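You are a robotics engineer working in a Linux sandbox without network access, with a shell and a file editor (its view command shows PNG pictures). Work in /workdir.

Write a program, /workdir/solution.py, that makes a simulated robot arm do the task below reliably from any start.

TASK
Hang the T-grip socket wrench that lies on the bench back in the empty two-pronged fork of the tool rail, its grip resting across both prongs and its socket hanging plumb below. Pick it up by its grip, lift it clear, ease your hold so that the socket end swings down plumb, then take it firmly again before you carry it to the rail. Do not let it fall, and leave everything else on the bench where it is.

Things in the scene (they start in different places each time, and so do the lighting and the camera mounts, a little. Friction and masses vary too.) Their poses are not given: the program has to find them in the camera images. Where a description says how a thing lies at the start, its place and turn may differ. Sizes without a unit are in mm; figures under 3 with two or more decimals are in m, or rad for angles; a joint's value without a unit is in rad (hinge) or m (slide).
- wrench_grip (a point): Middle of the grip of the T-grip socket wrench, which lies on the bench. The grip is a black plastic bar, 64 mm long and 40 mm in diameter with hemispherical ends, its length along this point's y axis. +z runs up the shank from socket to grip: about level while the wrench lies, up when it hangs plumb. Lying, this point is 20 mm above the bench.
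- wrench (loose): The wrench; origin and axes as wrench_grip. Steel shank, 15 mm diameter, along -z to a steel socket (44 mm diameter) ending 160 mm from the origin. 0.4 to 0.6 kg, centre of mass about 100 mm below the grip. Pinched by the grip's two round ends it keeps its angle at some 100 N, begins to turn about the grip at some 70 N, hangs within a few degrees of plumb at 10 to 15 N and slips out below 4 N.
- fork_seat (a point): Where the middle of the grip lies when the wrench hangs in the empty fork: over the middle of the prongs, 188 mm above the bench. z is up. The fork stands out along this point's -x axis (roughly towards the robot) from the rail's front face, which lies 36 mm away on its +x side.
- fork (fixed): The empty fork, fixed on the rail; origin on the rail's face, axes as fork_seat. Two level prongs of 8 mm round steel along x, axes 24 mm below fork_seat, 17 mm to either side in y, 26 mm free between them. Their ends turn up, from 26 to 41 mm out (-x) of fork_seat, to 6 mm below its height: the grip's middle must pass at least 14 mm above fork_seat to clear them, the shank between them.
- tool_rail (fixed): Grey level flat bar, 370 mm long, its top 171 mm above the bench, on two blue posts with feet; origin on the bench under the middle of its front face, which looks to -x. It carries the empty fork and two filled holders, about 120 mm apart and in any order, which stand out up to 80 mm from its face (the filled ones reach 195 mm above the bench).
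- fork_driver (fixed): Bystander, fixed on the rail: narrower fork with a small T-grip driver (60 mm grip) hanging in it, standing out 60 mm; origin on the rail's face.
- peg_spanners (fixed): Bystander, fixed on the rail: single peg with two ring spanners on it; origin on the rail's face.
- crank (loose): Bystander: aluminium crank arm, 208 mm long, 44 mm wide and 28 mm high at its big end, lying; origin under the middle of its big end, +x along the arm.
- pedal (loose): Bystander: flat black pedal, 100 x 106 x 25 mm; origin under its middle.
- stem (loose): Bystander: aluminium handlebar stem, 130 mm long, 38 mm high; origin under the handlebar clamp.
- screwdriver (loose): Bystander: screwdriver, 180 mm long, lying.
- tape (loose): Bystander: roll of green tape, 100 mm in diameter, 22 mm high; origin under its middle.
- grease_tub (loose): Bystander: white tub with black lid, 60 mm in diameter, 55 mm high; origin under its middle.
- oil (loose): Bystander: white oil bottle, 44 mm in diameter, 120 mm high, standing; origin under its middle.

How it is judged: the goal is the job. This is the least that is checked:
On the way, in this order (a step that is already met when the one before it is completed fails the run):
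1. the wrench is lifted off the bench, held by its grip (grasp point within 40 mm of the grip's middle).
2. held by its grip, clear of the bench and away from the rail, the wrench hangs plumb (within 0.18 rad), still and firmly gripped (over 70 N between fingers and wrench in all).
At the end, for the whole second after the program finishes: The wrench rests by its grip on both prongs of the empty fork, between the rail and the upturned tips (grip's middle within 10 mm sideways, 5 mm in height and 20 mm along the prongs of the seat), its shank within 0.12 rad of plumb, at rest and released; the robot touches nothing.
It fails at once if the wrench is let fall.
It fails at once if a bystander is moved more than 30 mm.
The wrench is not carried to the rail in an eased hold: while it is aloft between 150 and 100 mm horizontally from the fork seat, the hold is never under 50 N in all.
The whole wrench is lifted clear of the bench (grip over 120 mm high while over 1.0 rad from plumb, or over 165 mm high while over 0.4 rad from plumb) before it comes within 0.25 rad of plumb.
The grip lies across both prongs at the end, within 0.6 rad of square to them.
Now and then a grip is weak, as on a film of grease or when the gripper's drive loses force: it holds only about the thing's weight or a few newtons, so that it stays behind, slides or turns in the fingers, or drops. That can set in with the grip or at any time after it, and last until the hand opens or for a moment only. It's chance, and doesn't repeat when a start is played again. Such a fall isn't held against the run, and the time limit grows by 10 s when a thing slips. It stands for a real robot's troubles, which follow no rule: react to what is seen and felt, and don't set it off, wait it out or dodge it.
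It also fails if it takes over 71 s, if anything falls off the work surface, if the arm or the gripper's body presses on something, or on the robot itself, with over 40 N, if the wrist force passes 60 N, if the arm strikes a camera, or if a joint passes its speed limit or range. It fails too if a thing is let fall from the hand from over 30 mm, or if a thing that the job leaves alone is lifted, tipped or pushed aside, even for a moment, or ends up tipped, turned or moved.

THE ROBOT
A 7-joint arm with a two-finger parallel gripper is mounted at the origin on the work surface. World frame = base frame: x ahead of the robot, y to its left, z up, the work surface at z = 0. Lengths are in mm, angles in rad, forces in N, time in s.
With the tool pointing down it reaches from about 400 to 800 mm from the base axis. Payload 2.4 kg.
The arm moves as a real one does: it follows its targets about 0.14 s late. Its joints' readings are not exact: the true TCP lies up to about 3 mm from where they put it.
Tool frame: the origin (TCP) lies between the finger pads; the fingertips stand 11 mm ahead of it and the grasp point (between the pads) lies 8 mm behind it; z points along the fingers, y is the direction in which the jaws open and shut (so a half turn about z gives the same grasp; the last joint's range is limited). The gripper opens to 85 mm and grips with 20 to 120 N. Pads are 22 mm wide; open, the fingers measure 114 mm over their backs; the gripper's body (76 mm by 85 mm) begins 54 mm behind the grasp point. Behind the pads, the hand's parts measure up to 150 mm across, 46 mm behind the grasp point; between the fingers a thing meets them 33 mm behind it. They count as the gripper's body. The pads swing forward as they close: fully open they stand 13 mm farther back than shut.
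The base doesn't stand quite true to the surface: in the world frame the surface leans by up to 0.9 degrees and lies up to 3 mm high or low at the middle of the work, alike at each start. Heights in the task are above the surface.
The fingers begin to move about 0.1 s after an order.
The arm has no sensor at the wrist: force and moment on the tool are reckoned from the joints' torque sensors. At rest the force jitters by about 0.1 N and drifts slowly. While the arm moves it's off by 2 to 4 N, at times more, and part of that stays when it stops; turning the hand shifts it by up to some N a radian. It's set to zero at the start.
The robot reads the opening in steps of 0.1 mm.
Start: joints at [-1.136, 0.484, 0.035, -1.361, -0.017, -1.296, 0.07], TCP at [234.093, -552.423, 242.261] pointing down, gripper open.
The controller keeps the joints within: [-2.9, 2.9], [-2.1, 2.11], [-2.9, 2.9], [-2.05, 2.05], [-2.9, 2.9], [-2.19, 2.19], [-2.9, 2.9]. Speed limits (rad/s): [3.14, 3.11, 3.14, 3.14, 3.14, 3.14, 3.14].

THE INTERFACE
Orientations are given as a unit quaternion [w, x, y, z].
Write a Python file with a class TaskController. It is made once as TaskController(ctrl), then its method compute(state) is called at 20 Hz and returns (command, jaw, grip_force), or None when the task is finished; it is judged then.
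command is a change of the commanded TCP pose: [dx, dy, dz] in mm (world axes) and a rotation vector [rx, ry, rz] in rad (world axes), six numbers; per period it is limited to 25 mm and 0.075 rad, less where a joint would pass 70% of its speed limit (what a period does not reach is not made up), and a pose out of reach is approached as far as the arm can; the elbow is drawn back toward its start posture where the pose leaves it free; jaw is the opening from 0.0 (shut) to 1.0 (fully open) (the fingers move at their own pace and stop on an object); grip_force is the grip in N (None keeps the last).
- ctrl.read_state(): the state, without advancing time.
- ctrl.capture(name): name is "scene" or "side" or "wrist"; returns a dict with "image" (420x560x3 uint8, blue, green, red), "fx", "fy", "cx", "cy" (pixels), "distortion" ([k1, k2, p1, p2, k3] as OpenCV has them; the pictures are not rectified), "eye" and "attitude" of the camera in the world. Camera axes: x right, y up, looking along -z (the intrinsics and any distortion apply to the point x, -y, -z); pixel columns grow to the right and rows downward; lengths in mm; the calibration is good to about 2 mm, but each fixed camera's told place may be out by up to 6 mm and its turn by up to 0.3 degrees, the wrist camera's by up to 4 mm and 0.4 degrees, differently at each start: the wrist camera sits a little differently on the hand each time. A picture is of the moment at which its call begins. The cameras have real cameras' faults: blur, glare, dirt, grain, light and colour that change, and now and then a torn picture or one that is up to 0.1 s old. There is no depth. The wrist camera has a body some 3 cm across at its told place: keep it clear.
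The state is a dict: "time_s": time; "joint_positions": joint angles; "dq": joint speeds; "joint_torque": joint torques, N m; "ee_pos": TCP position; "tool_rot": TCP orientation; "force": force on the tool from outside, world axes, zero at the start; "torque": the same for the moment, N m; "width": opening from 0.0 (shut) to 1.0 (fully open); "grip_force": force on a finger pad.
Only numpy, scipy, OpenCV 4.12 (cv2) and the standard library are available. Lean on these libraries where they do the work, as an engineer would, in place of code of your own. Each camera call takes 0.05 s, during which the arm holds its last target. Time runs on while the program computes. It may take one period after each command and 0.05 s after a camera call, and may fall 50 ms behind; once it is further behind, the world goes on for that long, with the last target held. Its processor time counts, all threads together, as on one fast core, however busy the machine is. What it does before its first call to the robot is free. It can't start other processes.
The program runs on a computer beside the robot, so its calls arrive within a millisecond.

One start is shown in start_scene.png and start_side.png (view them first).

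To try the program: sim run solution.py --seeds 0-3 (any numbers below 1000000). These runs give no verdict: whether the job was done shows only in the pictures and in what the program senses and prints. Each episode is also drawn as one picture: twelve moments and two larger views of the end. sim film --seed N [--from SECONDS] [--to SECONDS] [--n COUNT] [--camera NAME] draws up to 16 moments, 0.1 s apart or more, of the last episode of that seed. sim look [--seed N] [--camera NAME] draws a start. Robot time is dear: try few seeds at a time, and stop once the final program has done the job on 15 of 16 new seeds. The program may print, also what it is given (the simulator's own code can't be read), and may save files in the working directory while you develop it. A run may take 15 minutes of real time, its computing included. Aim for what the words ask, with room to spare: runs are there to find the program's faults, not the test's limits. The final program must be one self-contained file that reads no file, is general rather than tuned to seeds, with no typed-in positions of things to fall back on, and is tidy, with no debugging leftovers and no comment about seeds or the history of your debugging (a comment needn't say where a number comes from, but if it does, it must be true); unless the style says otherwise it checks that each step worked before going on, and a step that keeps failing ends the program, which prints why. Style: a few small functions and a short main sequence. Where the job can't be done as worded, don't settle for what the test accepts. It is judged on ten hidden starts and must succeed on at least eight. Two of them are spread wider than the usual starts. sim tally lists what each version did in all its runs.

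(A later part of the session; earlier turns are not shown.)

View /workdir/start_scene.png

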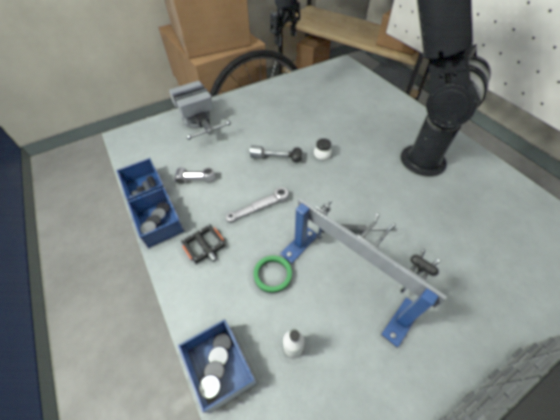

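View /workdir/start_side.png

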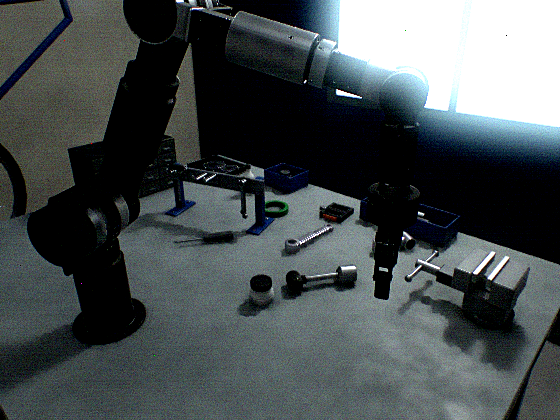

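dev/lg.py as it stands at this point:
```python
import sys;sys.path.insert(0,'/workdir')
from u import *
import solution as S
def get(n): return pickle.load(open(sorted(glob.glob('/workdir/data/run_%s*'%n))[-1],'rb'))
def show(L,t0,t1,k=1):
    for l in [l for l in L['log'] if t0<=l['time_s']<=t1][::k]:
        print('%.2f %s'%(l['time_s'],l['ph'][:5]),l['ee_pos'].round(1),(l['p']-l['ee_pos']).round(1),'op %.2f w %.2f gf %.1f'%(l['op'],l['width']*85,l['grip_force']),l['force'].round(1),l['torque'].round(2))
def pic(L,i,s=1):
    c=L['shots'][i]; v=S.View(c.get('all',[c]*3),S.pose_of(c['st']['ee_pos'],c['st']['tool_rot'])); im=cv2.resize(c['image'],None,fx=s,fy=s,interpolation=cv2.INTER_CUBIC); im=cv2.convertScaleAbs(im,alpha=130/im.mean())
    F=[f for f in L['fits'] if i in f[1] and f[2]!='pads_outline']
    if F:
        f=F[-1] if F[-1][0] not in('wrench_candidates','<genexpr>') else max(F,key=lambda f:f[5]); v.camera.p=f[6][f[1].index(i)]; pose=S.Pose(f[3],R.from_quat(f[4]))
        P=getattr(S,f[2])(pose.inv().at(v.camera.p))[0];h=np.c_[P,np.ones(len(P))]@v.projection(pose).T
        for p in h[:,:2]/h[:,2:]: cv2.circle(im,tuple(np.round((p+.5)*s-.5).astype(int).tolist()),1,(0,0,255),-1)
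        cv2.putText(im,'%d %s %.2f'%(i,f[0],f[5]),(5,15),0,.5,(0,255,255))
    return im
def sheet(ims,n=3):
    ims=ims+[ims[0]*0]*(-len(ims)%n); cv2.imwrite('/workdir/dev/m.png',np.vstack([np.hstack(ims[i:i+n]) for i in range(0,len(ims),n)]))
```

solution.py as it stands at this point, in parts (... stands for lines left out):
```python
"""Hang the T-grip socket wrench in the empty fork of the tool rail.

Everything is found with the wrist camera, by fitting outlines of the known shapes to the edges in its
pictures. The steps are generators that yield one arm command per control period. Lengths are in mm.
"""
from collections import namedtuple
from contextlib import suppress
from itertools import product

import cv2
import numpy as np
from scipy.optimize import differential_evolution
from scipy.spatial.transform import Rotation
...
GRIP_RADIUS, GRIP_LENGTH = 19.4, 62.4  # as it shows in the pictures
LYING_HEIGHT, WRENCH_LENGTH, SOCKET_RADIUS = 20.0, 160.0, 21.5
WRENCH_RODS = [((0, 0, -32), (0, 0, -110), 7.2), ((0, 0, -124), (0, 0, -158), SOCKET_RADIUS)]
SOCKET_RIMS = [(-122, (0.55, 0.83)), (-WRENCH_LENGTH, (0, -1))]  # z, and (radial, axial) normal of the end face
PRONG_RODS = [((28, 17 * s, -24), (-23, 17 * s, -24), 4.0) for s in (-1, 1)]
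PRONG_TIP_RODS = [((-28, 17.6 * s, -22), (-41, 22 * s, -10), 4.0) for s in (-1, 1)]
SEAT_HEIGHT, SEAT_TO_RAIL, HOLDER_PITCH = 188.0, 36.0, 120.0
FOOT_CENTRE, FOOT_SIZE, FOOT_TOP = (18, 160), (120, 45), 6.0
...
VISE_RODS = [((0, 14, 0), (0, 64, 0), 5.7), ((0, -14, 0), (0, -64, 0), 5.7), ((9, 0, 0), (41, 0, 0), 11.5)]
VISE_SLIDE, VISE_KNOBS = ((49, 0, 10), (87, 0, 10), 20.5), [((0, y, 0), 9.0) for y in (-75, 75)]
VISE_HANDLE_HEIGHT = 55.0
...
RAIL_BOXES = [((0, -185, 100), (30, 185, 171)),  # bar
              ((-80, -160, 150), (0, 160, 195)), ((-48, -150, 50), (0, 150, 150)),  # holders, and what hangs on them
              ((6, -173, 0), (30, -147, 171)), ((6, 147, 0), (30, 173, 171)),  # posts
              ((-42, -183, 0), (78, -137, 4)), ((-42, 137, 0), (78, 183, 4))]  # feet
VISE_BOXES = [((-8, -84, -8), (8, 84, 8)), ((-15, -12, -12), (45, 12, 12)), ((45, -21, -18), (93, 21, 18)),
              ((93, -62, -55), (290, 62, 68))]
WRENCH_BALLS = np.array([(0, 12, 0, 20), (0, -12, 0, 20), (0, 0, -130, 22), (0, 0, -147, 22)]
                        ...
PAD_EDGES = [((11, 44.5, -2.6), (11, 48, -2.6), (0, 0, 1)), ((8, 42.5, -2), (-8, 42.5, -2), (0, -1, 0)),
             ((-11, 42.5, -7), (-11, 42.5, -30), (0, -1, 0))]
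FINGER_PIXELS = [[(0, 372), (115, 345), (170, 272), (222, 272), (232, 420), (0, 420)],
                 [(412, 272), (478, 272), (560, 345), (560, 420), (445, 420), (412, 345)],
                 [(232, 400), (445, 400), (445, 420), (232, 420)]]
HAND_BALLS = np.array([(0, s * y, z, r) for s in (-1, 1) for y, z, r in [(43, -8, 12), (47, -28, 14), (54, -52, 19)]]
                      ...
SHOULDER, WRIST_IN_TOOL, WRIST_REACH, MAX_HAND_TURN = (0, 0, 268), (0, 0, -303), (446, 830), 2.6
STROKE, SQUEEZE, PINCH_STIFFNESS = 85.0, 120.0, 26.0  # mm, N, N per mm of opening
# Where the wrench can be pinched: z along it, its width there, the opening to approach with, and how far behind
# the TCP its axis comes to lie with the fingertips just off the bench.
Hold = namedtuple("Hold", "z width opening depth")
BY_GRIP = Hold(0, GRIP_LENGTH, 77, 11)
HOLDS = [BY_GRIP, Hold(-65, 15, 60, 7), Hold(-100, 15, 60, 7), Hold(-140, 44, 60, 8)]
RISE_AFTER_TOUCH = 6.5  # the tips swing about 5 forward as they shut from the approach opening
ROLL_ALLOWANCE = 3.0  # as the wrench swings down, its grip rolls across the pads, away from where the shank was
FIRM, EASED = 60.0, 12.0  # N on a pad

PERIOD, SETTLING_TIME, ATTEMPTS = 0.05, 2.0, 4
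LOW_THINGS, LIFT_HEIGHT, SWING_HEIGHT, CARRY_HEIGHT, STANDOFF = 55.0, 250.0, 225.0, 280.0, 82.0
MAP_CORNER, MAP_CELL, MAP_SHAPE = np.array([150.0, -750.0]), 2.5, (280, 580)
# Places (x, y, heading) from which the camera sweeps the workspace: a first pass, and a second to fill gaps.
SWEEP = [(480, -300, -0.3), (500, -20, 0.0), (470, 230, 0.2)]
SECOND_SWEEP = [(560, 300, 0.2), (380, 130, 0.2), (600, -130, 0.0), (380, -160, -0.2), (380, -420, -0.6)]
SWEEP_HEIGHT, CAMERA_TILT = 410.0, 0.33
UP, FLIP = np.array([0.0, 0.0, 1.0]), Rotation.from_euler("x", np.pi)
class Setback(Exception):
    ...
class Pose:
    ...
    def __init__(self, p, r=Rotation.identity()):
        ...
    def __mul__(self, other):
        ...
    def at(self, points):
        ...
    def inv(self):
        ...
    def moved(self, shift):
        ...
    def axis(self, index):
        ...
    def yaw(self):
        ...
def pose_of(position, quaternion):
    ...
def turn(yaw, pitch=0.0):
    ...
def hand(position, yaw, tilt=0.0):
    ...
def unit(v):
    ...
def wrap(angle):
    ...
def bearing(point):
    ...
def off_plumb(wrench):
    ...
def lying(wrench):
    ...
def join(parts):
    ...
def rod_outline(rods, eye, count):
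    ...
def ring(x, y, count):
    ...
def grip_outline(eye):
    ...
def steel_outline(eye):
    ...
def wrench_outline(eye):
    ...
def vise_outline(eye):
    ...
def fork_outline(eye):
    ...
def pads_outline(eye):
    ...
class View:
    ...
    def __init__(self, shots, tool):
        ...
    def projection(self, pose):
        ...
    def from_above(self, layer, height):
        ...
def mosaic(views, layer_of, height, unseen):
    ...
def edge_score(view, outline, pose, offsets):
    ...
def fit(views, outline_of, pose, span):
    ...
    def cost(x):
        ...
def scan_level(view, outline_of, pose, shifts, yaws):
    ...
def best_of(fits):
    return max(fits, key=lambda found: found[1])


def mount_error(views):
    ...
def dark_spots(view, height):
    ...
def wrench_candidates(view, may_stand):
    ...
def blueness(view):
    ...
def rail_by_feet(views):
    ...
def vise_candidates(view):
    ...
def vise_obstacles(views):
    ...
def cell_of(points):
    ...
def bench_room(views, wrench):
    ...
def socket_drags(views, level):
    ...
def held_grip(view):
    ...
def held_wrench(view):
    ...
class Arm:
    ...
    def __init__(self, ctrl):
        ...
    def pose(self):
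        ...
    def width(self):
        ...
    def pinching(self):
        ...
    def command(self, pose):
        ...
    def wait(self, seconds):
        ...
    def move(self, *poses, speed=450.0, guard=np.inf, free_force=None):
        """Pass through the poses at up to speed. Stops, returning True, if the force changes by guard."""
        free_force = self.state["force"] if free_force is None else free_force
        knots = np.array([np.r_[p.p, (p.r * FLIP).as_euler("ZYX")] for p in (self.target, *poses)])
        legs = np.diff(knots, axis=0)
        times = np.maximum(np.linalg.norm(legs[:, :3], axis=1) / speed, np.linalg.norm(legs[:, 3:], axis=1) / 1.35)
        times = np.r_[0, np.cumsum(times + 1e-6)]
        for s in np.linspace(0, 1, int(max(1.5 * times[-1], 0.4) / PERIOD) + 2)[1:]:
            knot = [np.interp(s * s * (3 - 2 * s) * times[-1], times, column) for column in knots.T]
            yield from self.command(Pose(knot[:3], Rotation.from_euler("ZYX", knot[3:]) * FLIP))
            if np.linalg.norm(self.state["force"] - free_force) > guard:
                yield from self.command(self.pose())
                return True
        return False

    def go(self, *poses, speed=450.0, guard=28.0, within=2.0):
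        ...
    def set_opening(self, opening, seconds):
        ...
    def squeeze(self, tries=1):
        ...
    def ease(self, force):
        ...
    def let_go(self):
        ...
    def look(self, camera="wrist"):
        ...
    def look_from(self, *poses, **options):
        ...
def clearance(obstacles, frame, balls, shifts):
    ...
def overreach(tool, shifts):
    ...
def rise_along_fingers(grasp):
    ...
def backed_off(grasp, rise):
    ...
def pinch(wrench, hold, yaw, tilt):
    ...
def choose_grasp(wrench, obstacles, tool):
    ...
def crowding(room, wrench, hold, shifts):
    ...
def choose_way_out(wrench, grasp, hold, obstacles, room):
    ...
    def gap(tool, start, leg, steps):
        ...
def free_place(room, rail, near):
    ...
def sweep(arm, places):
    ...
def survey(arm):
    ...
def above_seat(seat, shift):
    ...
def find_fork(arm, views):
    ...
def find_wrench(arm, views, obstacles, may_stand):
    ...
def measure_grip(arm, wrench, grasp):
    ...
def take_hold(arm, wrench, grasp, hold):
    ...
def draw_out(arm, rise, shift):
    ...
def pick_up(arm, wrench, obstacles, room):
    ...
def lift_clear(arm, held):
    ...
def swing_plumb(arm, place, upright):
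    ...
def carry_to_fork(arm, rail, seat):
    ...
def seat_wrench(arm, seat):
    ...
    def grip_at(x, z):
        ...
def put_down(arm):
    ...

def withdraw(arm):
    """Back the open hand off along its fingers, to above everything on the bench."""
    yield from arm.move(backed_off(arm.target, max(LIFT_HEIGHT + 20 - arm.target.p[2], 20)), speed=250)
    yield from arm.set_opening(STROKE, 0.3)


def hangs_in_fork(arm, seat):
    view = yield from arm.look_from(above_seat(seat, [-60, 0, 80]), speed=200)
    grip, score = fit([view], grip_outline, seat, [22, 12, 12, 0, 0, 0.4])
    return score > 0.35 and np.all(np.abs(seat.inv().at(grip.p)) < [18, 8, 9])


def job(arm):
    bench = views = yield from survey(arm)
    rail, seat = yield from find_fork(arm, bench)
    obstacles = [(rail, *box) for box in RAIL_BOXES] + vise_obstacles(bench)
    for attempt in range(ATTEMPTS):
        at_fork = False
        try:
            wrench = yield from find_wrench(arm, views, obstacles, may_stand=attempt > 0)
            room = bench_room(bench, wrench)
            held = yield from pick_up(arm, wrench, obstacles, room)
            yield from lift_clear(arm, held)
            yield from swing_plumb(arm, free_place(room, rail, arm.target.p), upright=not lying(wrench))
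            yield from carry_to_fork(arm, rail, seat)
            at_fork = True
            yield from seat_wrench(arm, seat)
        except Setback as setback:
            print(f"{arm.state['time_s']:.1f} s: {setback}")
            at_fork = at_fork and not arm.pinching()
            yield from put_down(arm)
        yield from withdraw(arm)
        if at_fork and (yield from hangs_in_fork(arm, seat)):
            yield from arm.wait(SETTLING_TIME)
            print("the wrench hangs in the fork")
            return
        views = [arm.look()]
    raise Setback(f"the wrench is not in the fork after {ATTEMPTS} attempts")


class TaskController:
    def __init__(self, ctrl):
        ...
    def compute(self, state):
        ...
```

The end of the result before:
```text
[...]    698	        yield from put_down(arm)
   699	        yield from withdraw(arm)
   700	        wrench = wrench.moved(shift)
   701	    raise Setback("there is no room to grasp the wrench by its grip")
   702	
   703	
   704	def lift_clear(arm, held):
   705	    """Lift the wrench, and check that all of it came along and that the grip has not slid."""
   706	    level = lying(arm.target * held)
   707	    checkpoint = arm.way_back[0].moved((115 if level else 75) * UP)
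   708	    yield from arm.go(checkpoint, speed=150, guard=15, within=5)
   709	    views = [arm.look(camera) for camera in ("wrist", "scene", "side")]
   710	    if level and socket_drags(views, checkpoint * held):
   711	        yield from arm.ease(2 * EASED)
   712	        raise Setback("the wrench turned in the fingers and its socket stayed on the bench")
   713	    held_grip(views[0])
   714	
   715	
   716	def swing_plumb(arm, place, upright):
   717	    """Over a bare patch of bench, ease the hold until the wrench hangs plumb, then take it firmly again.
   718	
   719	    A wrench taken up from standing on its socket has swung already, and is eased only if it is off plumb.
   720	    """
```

```bash
cd /workdir; python3 - <<'E'
s=open('solution.py').read()
def rep(a,b):
    global s
    assert s.count(a)==1,a
    s=s.replace(a,b)
rep('''        times = np.r_[0, np.cumsum(times + 1e-6)]
''','''        times = np.r_[0, np.cumsum(times + 1e-6)]
        guard += FORCE_DRIFT * np.linalg.norm(legs[:, 3:].sum(axis=0))
''')
rep("FIRM, EASED = 60.0, 12.0  # N on a pad\n","FIRM, EASED = 60.0, 12.0  # N on a pad\nFORCE_DRIFT = 10.0  # N by which the force reading may shift for each radian the hand turns\n")
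rep("key=lambda found: found[1])","key=lambda found: found[1], default=(None, -1.0))")
rep("Everything is found with the wrist camera, by fitting outlines of the known shapes to the edges in its\npictures. The steps are","Things are found by fitting outlines of their known shapes to the edges in the pictures, mostly the wrist\ncamera's. The steps are")
open('solution.py','w').write(s)
E
sed -n '60,72p;718,830p' solution.py; python3 -m pyflakes solution.py 2>&1 | head; cd dev; python3 -c "
from lg import *
from solution import *
for n in('219138007','219145347'):
  L=get(n);f=[f for f in L['fits'] if f[0]=='find_fork'][0];seat=Pose(f[3],R.from_quat(f[4]));c=L['shots'][-1];T=pose_of(c['st']['ee_pos'],c['st']['tool_rot']);m=T.inv()*pose_of(c['eye'],c['attitude']);m.p=T.inv().at([f for f in L['fits'] if f[0]=='hangs_in_fork'][0][6][0])
  for k in(2,5,8,35):
    v=View([dict(c,image=L['pend'][k][1])]*3,T);v.camera=above_seat(seat,[-66,100,130])*m;p,s=fit([v],wrench_outline,seat,[5,5,4,.15,.15,.1]);print(n,k,round(off_plumb(p),3),round(s,2))
"; cd ..; sim run solution.py --seeds 200-207
```

```text
FORCE_DRIFT = 10.0  # N by which the force reading may shift for each radian the hand turns

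PERIOD, SETTLING_TIME, ATTEMPTS = 0.05, 2.0, 4
LOW_THINGS, LIFT_HEIGHT, SWING_HEIGHT, CARRY_HEIGHT, STANDOFF = 55.0, 250.0, 225.0, 280.0, 82.0
MAP_CORNER, MAP_CELL, MAP_SHAPE = np.array([150.0, -750.0]), 2.5, (280, 580)
# Places (x, y, heading) from which the camera sweeps the workspace: a first pass, and a second to fill gaps.
SWEEP = [(480, -300, -0.3), (500, -20, 0.0), (470, 230, 0.2)]
SECOND_SWEEP = [(560, 300, 0.2), (380, 130, 0.2), (600, -130, 0.0), (380, -160, -0.2), (380, -420, -0.6)]
SWEEP_HEIGHT, CAMERA_TILT = 410.0, 0.33
UP, FLIP = np.array([0.0, 0.0, 1.0]), Rotation.from_euler("x", np.pi)


class Setback(Exception):
def swing_plumb(arm, place, upright):
    """Over a bare patch of bench, ease the hold until the wrench hangs plumb, then take it firmly again.

    A wrench taken up from standing on its socket has swung already, and is eased only if it is off plumb.
    """
    top = Pose([*arm.target.p[:2], LIFT_HEIGHT], arm.target.r)
    yaw = np.clip(bearing(top.axis(0)) + bearing(place) - bearing(top.p), -3.0, 3.0)
    over_place = hand([*place, SWING_HEIGHT], yaw)
    arm.way_back = [hand([*place, WRENCH_LENGTH - 35], yaw), over_place]
    yield from arm.go(top, over_place, speed=300, within=5)
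    for force in (None, EASED, EASED - 2) if upright else (EASED, EASED - 2, EASED - 3):
        if force:
            yield from arm.ease(force)
            yield from arm.wait(0.8)
            yield from arm.squeeze()
        held = held_wrench(arm.look())
        if abs(held.axis(2)[0]) < 0.1:
            lean = Rotation.align_vectors(UP, (over_place * held).axis(2))[0]
            yield from arm.go(Pose(over_place.p, lean * over_place.r))  # the swing cannot take out a sideways lean
            yield from arm.wait(1.0)
            return
    raise Setback("the wrench does not swing plumb")


def carry_to_fork(arm, rail, seat):
    """Round the rail's end and along its front, to just before the fork."""
    corner = hand(rail.at([-SEAT_TO_RAIL - STANDOFF, -270, CARRY_HEIGHT]), seat.yaw())
    for stop in (corner, above_seat(seat, [-STANDOFF, 0, CARRY_HEIGHT - SEAT_HEIGHT])):
        yield from arm.go(stop, speed=350, within=5)
        arm.way_back.append(stop)


def seat_wrench(arm, seat):
    """Pass the shank between the prongs, lower the grip until they bear it, and let go."""
    arm.least_grip = 0.0  # should the hold weaken now, the fork is the nearest place to put the wrench down
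    held = held_wrench(arm.look())
    if off_plumb(arm.pose() * held) > 0.25:
        raise Setback("the wrench turned in the fingers on the way")

    def grip_at(x, z):
        return seat * Pose([x, 0, z]) * held.inv()

    yield from arm.go(grip_at(-STANDOFF, 72), speed=150, within=1)
    arm.way_back.append(arm.target)
    yield from arm.go(grip_at(0, 45), grip_at(0, 13), speed=90, guard=12, within=1)
    yield from arm.move(grip_at(0, -7), speed=12, guard=6)
    if (seat.inv() * arm.pose() * held).p[2] > 10:
        raise Setback("the wrench was stopped above its seat")
    yield from arm.let_go()


def put_down(arm):
    """Take the wrench, if it is still in the hand, back to bare bench and let go of it there."""
    arm.least_grip = None
    bottom, *way = arm.way_back or [arm.target]
    if way and arm.pinching():
        risen = arm.target.moved(max(way[-1].p[2] - arm.target.p[2], 0) * UP)
        yield from arm.move(risen, *way[::-1], speed=250, guard=25)
        if arm.pinching() and arm.state["grip_force"] > 2 * EASED:
            with suppress(Setback):
                yield from arm.ease(EASED)
            arm.least_grip = None
        yield from arm.wait(0.4)
    for rise, speed in ((45, 120), (0, 35)):
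        if arm.pinching() and arm.target.p[2] > bottom.p[2] + rise:
            if (yield from arm.move(bottom.moved(rise * UP), speed=speed, guard=9)):
                break
    yield from arm.let_go()


def withdraw(arm):
    """Back the open hand off along its fingers, to above everything on the bench."""
    yield from arm.move(backed_off(arm.target, max(LIFT_HEIGHT + 20 - arm.target.p[2], 20)), speed=250)
    yield from arm.set_opening(STROKE, 0.3)


def hangs_in_fork(arm, seat):
    view = yield from arm.look_from(above_seat(seat, [-60, 0, 80]), speed=200)
    grip, score = fit([view], grip_outline, seat, [22, 12, 12, 0, 0, 0.4])
    return score > 0.35 and np.all(np.abs(seat.inv().at(grip.p)) < [18, 8, 9])


def job(arm):
    bench = views = yield from survey(arm)
    rail, seat = yield from find_fork(arm, bench)
    obstacles = [(rail, *box) for box in RAIL_BOXES] + vise_obstacles(bench)
    for attempt in range(ATTEMPTS):
        at_fork = False
        try:
            wrench = yield from find_wrench(arm, views, obstacles, may_stand=attempt > 0)
            room = bench_room(bench, wrench)
            held = yield from pick_up(arm, wrench, obstacles, room)
            yield from lift_clear(arm, held)
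            yield from swing_plumb(arm, free_place(room, rail, arm.target.p), upright=not lying(wrench))
            yield from carry_to_fork(arm, rail, seat)
            at_fork = True
            yield from seat_wrench(arm, seat)
        except Setback as setback:
            print(f"{arm.state['time_s']:.1f} s: {setback}")
            at_fork = at_fork and not arm.pinching()
            yield from put_down(arm)
        yield from withdraw(arm)
        if at_fork and (yield from hangs_in_fork(arm, seat)):
            yield from arm.wait(SETTLING_TIME)
            print("the wrench hangs in the fork")
            return
        views = [arm.look()]
    raise Setback(f"the wrench is not in the fork after {ATTEMPTS} attempts")


class TaskController:
    def __init__(self, ctrl):
        self.arm = Arm(ctrl)
219138007 2 0.09 0.33
219138007 5 0.092 0.33
219138007 8 0.072 0.33
219138007 35 0.015 0.36
219145347 2 0.007 0.42
219145347 5 0.012 0.42
219145347 8 0.009 0.43
219145347 35 0.009 0.42
seed 200: ran (36.33 s, 1.72 s of it while the program computed)
  peaks (forces smoothed over 0.04 s; joint_speed as a share of its limit): {'wrist_N': 18.01, 'joint_speed': 0.27}
  printed:
    the wrench hangs in the fork
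seed 201: ran (37.92 s, 1.97 s of it while the program computed)
  peaks (forces smoothed over 0.04 s; joint_speed as a share of its limit): {'wrist_N': 19.14, 'joint_speed': 0.28}
  printed:
    the wrench hangs in the fork
seed 202: ran (38.28 s, 1.82 s of it while the program computed)
  peaks (forces smoothed over 0.04 s; joint_speed as a share of its limit): {'wrist_N': 15.39, 'joint_speed': 0.59}
  printed:
    the wrench hangs in the fork
seed 203: ran (41.89 s, 1.79 s of it while the program computed)
  peaks (forces smoothed over 0.04 s; joint_speed as a share of its limit): {'wrist_N': 19.22, 'joint_speed': 0.29}
  printed:
    the wrench hangs in the fork
seed 204: ran (39.69 s, 1.89 s of it while the program computed)
  peaks (forces smoothed over 0.04 s; joint_speed as a share of its limit): {'wrist_N': 25.35, 'joint_speed': 0.3}
  printed:
    the wrench hangs in the fork
seed 205: ran (36.48 s, 1.82 s of it while the program computed)
  peaks (forces smoothed over 0.04 s; joint_speed as a share of its limit): {'wrist_N': 23.64, 'joint_speed': 0.26}
  printed:
    the wrench hangs in the fork
seed 206: ran (38.05 s, 1.7 s of it while the program computed)
  peaks (forces smoothed over 0.04 s; joint_speed as a share of its limit): {'wrist_N': 17.85, 'joint_speed': 0.28}
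  printed:
    the wrench hangs in the fork
seed 207: ran (55.82 s, 2.22 s of it while the program computed)
  peaks (forces smoothed over 0.04 s; joint_speed as a share of its limit): {'wrist_N': 18.86, 'joint_speed': 0.37}
  printed:
    24.5 s: the hold went weak
    the wrench hangs in the fork
seed 200 drawn, picture: /workdir/pics/film_57_200.png
seed 201 drawn, picture: /workdir/pics/film_57_201.png
seed 202 drawn, picture: /workdir/pics/film_57_202.png
seed 203 drawn, picture: /workdir/pics/film_57_203.png
seed 204 drawn, picture: /workdir/pics/film_57_204.png
seed 205 drawn, picture: /workdir/pics/film_57_205.png
seed 206 drawn, picture: /workdir/pics/film_57_206.png
seed 207 drawn, picture: /workdir/pics/film_57_207.png
8 run
```

```bash
cd /workdir; sim run solution.py --seeds 208-215 | grep -v drawn; cd dev; python3 -c "
from lg import *
import re
F=sorted([f for f in glob.glob('../pics/film_*_2[01][0-9].png')],key=lambda f:f[-7:])
A=[];B=[]
for f in F:
  im=cv2.imread(f);a=np.hstack([cv2.resize(im[675:,:600],(300,225)),cv2.resize(im[760:1060,700:1100],(300,225))]);cv2.putText(a,f[-7:-4],(5,40),0,.7,(0,0,255),2);A.append(a)
  g=lambda x:cv2.GaussianBlur(cv2.cvtColor(x,cv2.COLOR_BGR2GRAY),(0,0),.6).astype('f4')
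  s,e=g(im[40:225,30:260]),g(im[490:675,930:1160]);e*=np.median(s)/np.median(e);k=130/np.median(s)
  B.append(cv2.resize((np.dstack([s,s,e])*k).clip(0,255).astype('u1'),None,fx=2,fy=2,interpolation=cv2.INTER_CUBIC))
sheet(B,4);import shutil;shutil.copy('m.png','m2.png')
P=get('219138007')['pend'];A.append(np.hstack([cv2.resize(P[k][1][55:145,365:425],(150,225)) for k in(2,4,6,35)]))
sheet(A,3)"
```

View /workdir/dev/m.png

View /workdir/dev/m2.png

```text
seed 208: ran (47.81 s, 1.91 s of it while the program computed)
  peaks (forces smoothed over 0.04 s; joint_speed as a share of its limit): {'wrist_N': 18.03, 'joint_speed': 0.26}
  printed:
    the wrench hangs in the fork
seed 209: ran (38.43 s, 1.97 s of it while the program computed)
  peaks (forces smoothed over 0.04 s; joint_speed as a share of its limit): {'wrist_N': 14.97, 'joint_speed': 0.37}
  printed:
    the wrench hangs in the fork
seed 210: ran (39.2 s, 1.85 s of it while the program computed)
  peaks (forces smoothed over 0.04 s; joint_speed as a share of its limit): {'wrist_N': 28.46, 'joint_speed': 0.29}
  printed:
    the wrench hangs in the fork
seed 211: ran (37.76 s, 1.81 s of it while the program computed)
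  peaks (forces smoothed over 0.04 s; joint_speed as a share of its limit): {'wrist_N': 24.37, 'joint_speed': 0.3}
  printed:
    the wrench hangs in the fork
seed 212: ran (40.62 s, 1.97 s of it while the program computed)
  peaks (forces smoothed over 0.04 s; joint_speed as a share of its limit): {'wrist_N': 20.74, 'joint_speed': 0.3}
  printed:
    the wrench hangs in the fork
seed 213: ran (37.82 s, 1.97 s of it while the program computed)
  peaks (forces smoothed over 0.04 s; joint_speed as a share of its limit): {'wrist_N': 23.27, 'joint_speed': 0.29}
  printed:
    the wrench hangs in the fork
seed 214: ran (38.84 s, 1.89 s of it while the program computed)
  peaks (forces smoothed over 0.04 s; joint_speed as a share of its limit): {'wrist_N': 23.36, 'joint_speed': 0.67}
  printed:
    the wrench hangs in the fork
seed 215: ran (40.09 s, 1.64 s of it while the program computed)
  peaks (forces smoothed over 0.04 s; joint_speed as a share of its limit): {'wrist_N': 19.43, 'joint_speed': 0.31}
  printed:
    the wrench hangs in the fork
8 run
```

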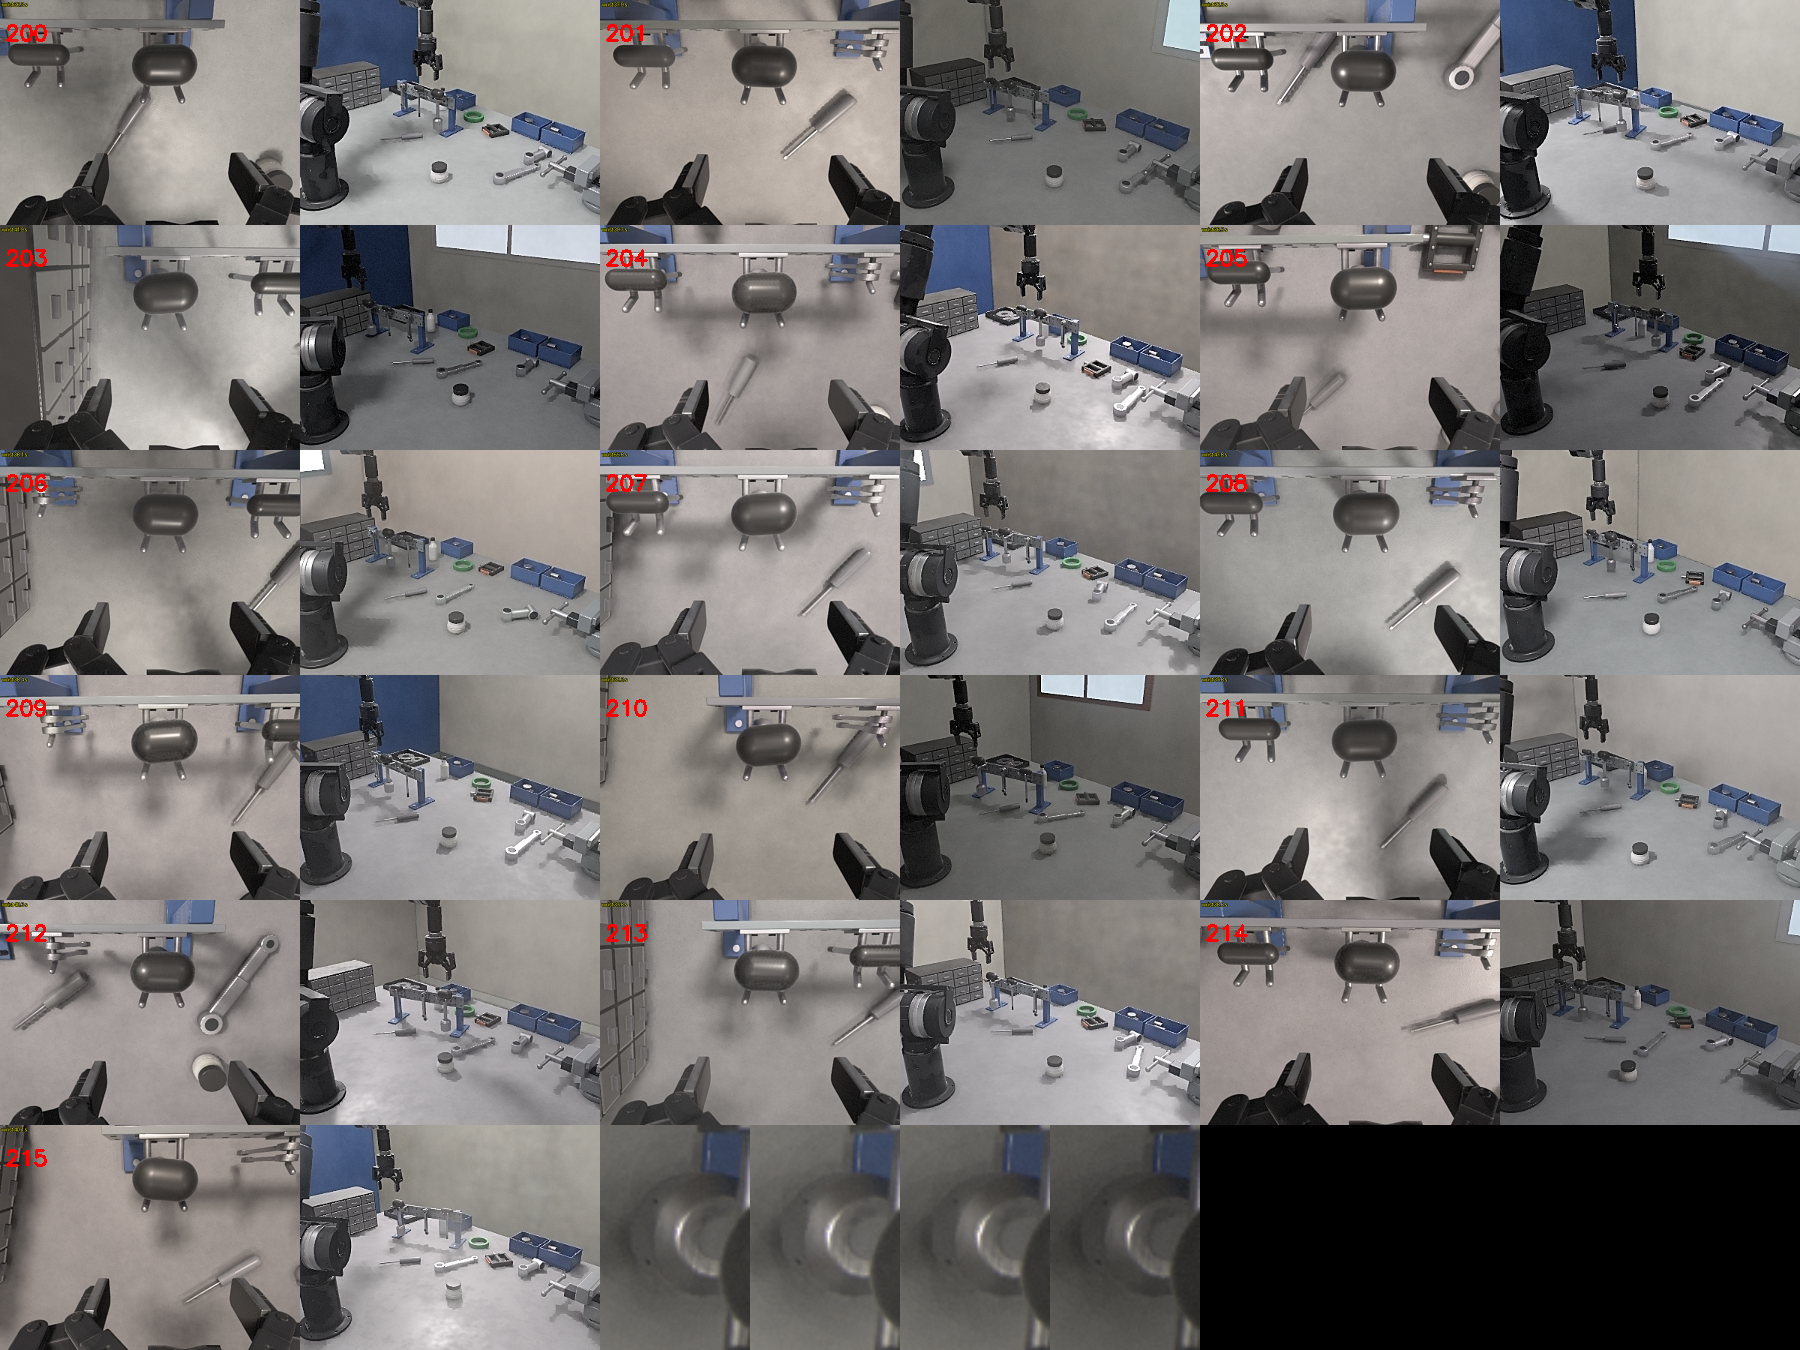

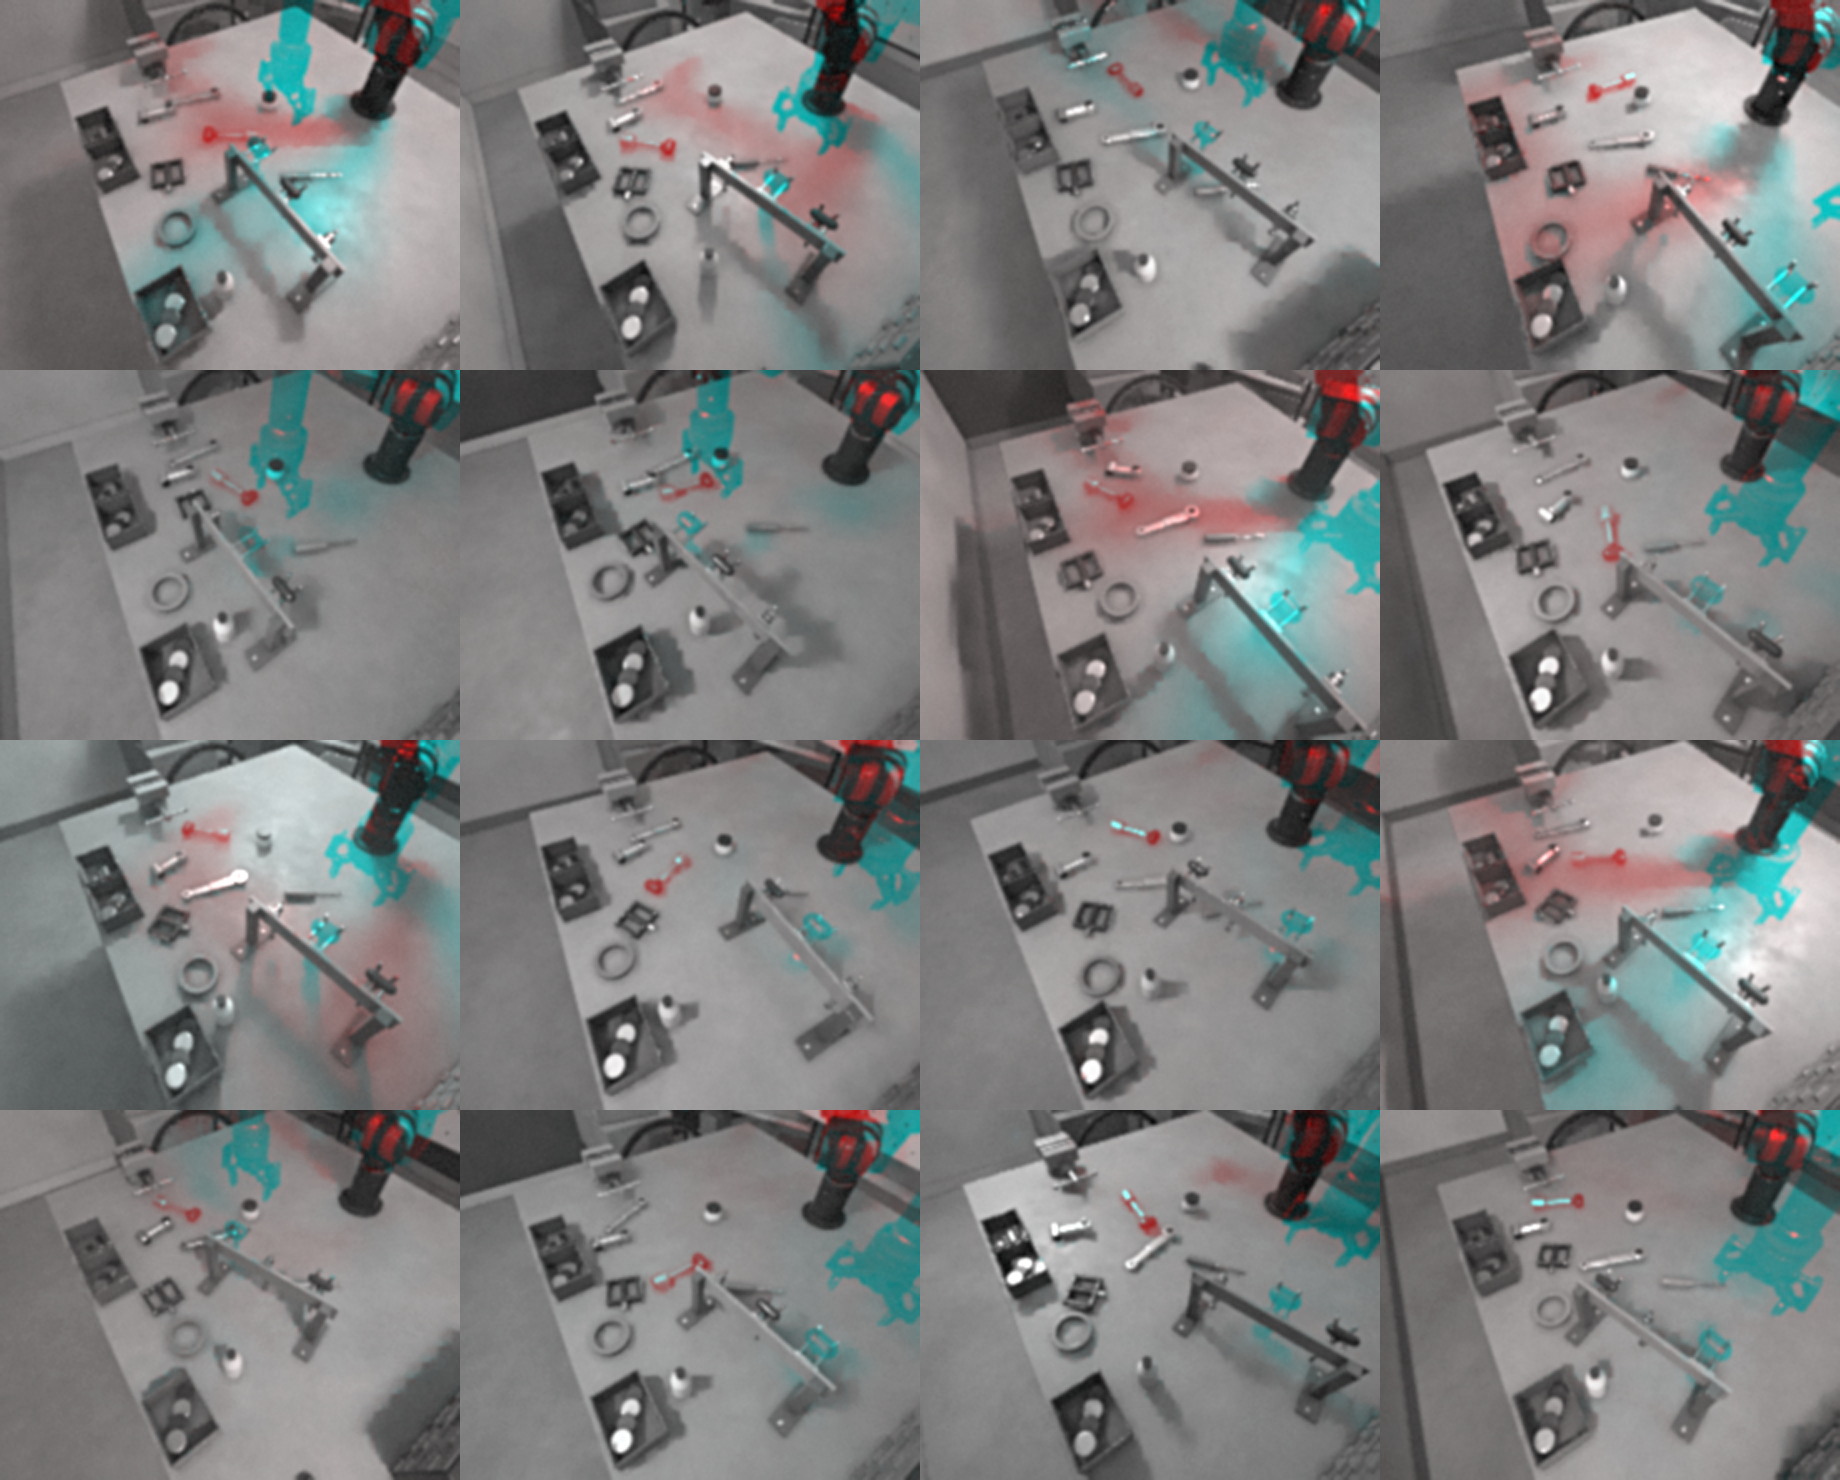

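```bash
cd /workdir; sim tally | tail -12; sim film --seed 208 --from 11 --to 36 --n 12 --camera wrist; wc -l solution.py; grep -nE "open\(|pickle|seed" solution.py
```

```text
version 8, dev/try.py: 1 runs, on seeds 0; peak wrist force 23 N, highest fall 0 mm, largest shift of a thing to be left alone 0 mm
version 9, dev/try.py: 3 runs, on seeds 1-3; peak wrist force 18 N, highest fall 0 mm, largest shift of a thing to be left alone 0 mm
version 10, dev/try.py: 2 runs, on seeds 2-3; peak wrist force 22 N, highest fall 0 mm, largest shift of a thing to be left alone 0 mm
version 11, dev/try.py: 7 runs, on seeds 4-10; peak wrist force 60 N, highest fall 0 mm, largest shift of a thing to be left alone 0 mm
version 12, dev/try.py: 3 runs, on seeds 6,8,10; peak wrist force 25 N, highest fall 116 mm, largest shift of a thing to be left alone 0 mm
version 13, dev/try.py: 3 runs, on seeds 0,6,10; peak wrist force 26 N, highest fall 0 mm, largest shift of a thing to be left alone 0 mm
version 14, dev/try.py: 1 runs, on seeds 7; peak wrist force 15 N, highest fall 0 mm, largest shift of a thing to be left alone 0 mm
version 15, dev/try.py: 1 runs, on seeds 9; peak wrist force 22 N, highest fall 0 mm, largest shift of a thing to be left alone 0 mm
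version 16, dev/try.py: 8 runs, on seeds 100-107; peak wrist force 20 N, highest fall 0 mm, largest shift of a thing to be left alone 0 mm
version 17, dev/try.py: 3 runs, on seeds 6,10,103; peak wrist force 35 N, highest fall 1 mm, largest shift of a thing to be left alone 0 mm
version 18, dev/try.py: 2 runs, on seeds 10,103; peak wrist force 30 N, highest fall 1 mm, largest shift of a thing to be left alone 0 mm
version 19, solution.py as it stands: 16 runs, on seeds 200-215; peak wrist force 28 N, highest fall 0 mm, largest shift of a thing to be left alone 0 mm
picture: /workdir/pics/part_2_208.png
839 solution.py
```

View /workdir/pics/part_2_208.png

```bash
cd /workdir && sim tally | tail -30; wc -l solution.py; python3 -m py_compile solution.py && echo ok
```

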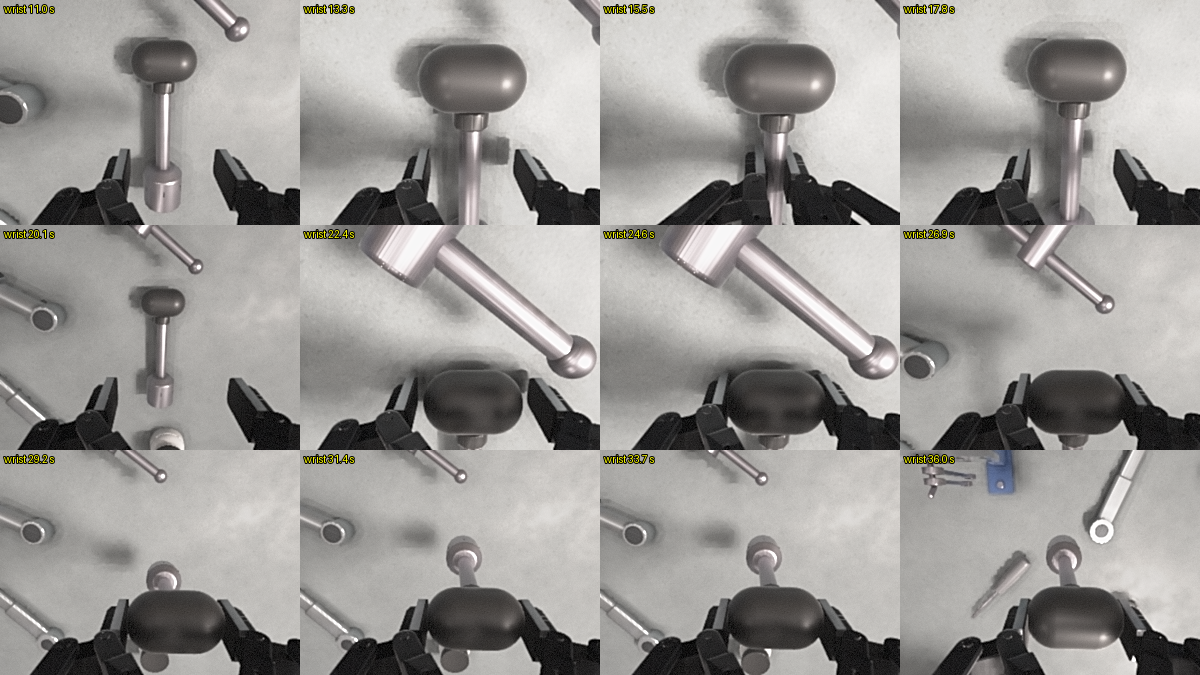

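```text
versions 1-7: 15 runs
version 8, dev/try.py: 1 runs, on seeds 0; peak wrist force 23 N, highest fall 0 mm, largest shift of a thing to be left alone 0 mm
version 9, dev/try.py: 3 runs, on seeds 1-3; peak wrist force 18 N, highest fall 0 mm, largest shift of a thing to be left alone 0 mm
version 10, dev/try.py: 2 runs, on seeds 2-3; peak wrist force 22 N, highest fall 0 mm, largest shift of a thing to be left alone 0 mm
version 11, dev/try.py: 7 runs, on seeds 4-10; peak wrist force 60 N, highest fall 0 mm, largest shift of a thing to be left alone 0 mm
version 12, dev/try.py: 3 runs, on seeds 6,8,10; peak wrist force 25 N, highest fall 116 mm, largest shift of a thing to be left alone 0 mm
version 13, dev/try.py: 3 runs, on seeds 0,6,10; peak wrist force 26 N, highest fall 0 mm, largest shift of a thing to be left alone 0 mm
version 14, dev/try.py: 1 runs, on seeds 7; peak wrist force 15 N, highest fall 0 mm, largest shift of a thing to be left alone 0 mm
version 15, dev/try.py: 1 runs, on seeds 9; peak wrist force 22 N, highest fall 0 mm, largest shift of a thing to be left alone 0 mm
version 16, dev/try.py: 8 runs, on seeds 100-107; peak wrist force 20 N, highest fall 0 mm, largest shift of a thing to be left alone 0 mm
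version 17, dev/try.py: 3 runs, on seeds 6,10,103; peak wrist force 35 N, highest fall 1 mm, largest shift of a thing to be left alone 0 mm
version 18, dev/try.py: 2 runs, on seeds 10,103; peak wrist force 30 N, highest fall 1 mm, largest shift of a thing to be left alone 0 mm
version 19, solution.py as it stands: 16 runs, on seeds 200-215; peak wrist force 28 N, highest fall 0 mm, largest shift of a thing to be left alone 0 mm
839 solution.py
ok
```

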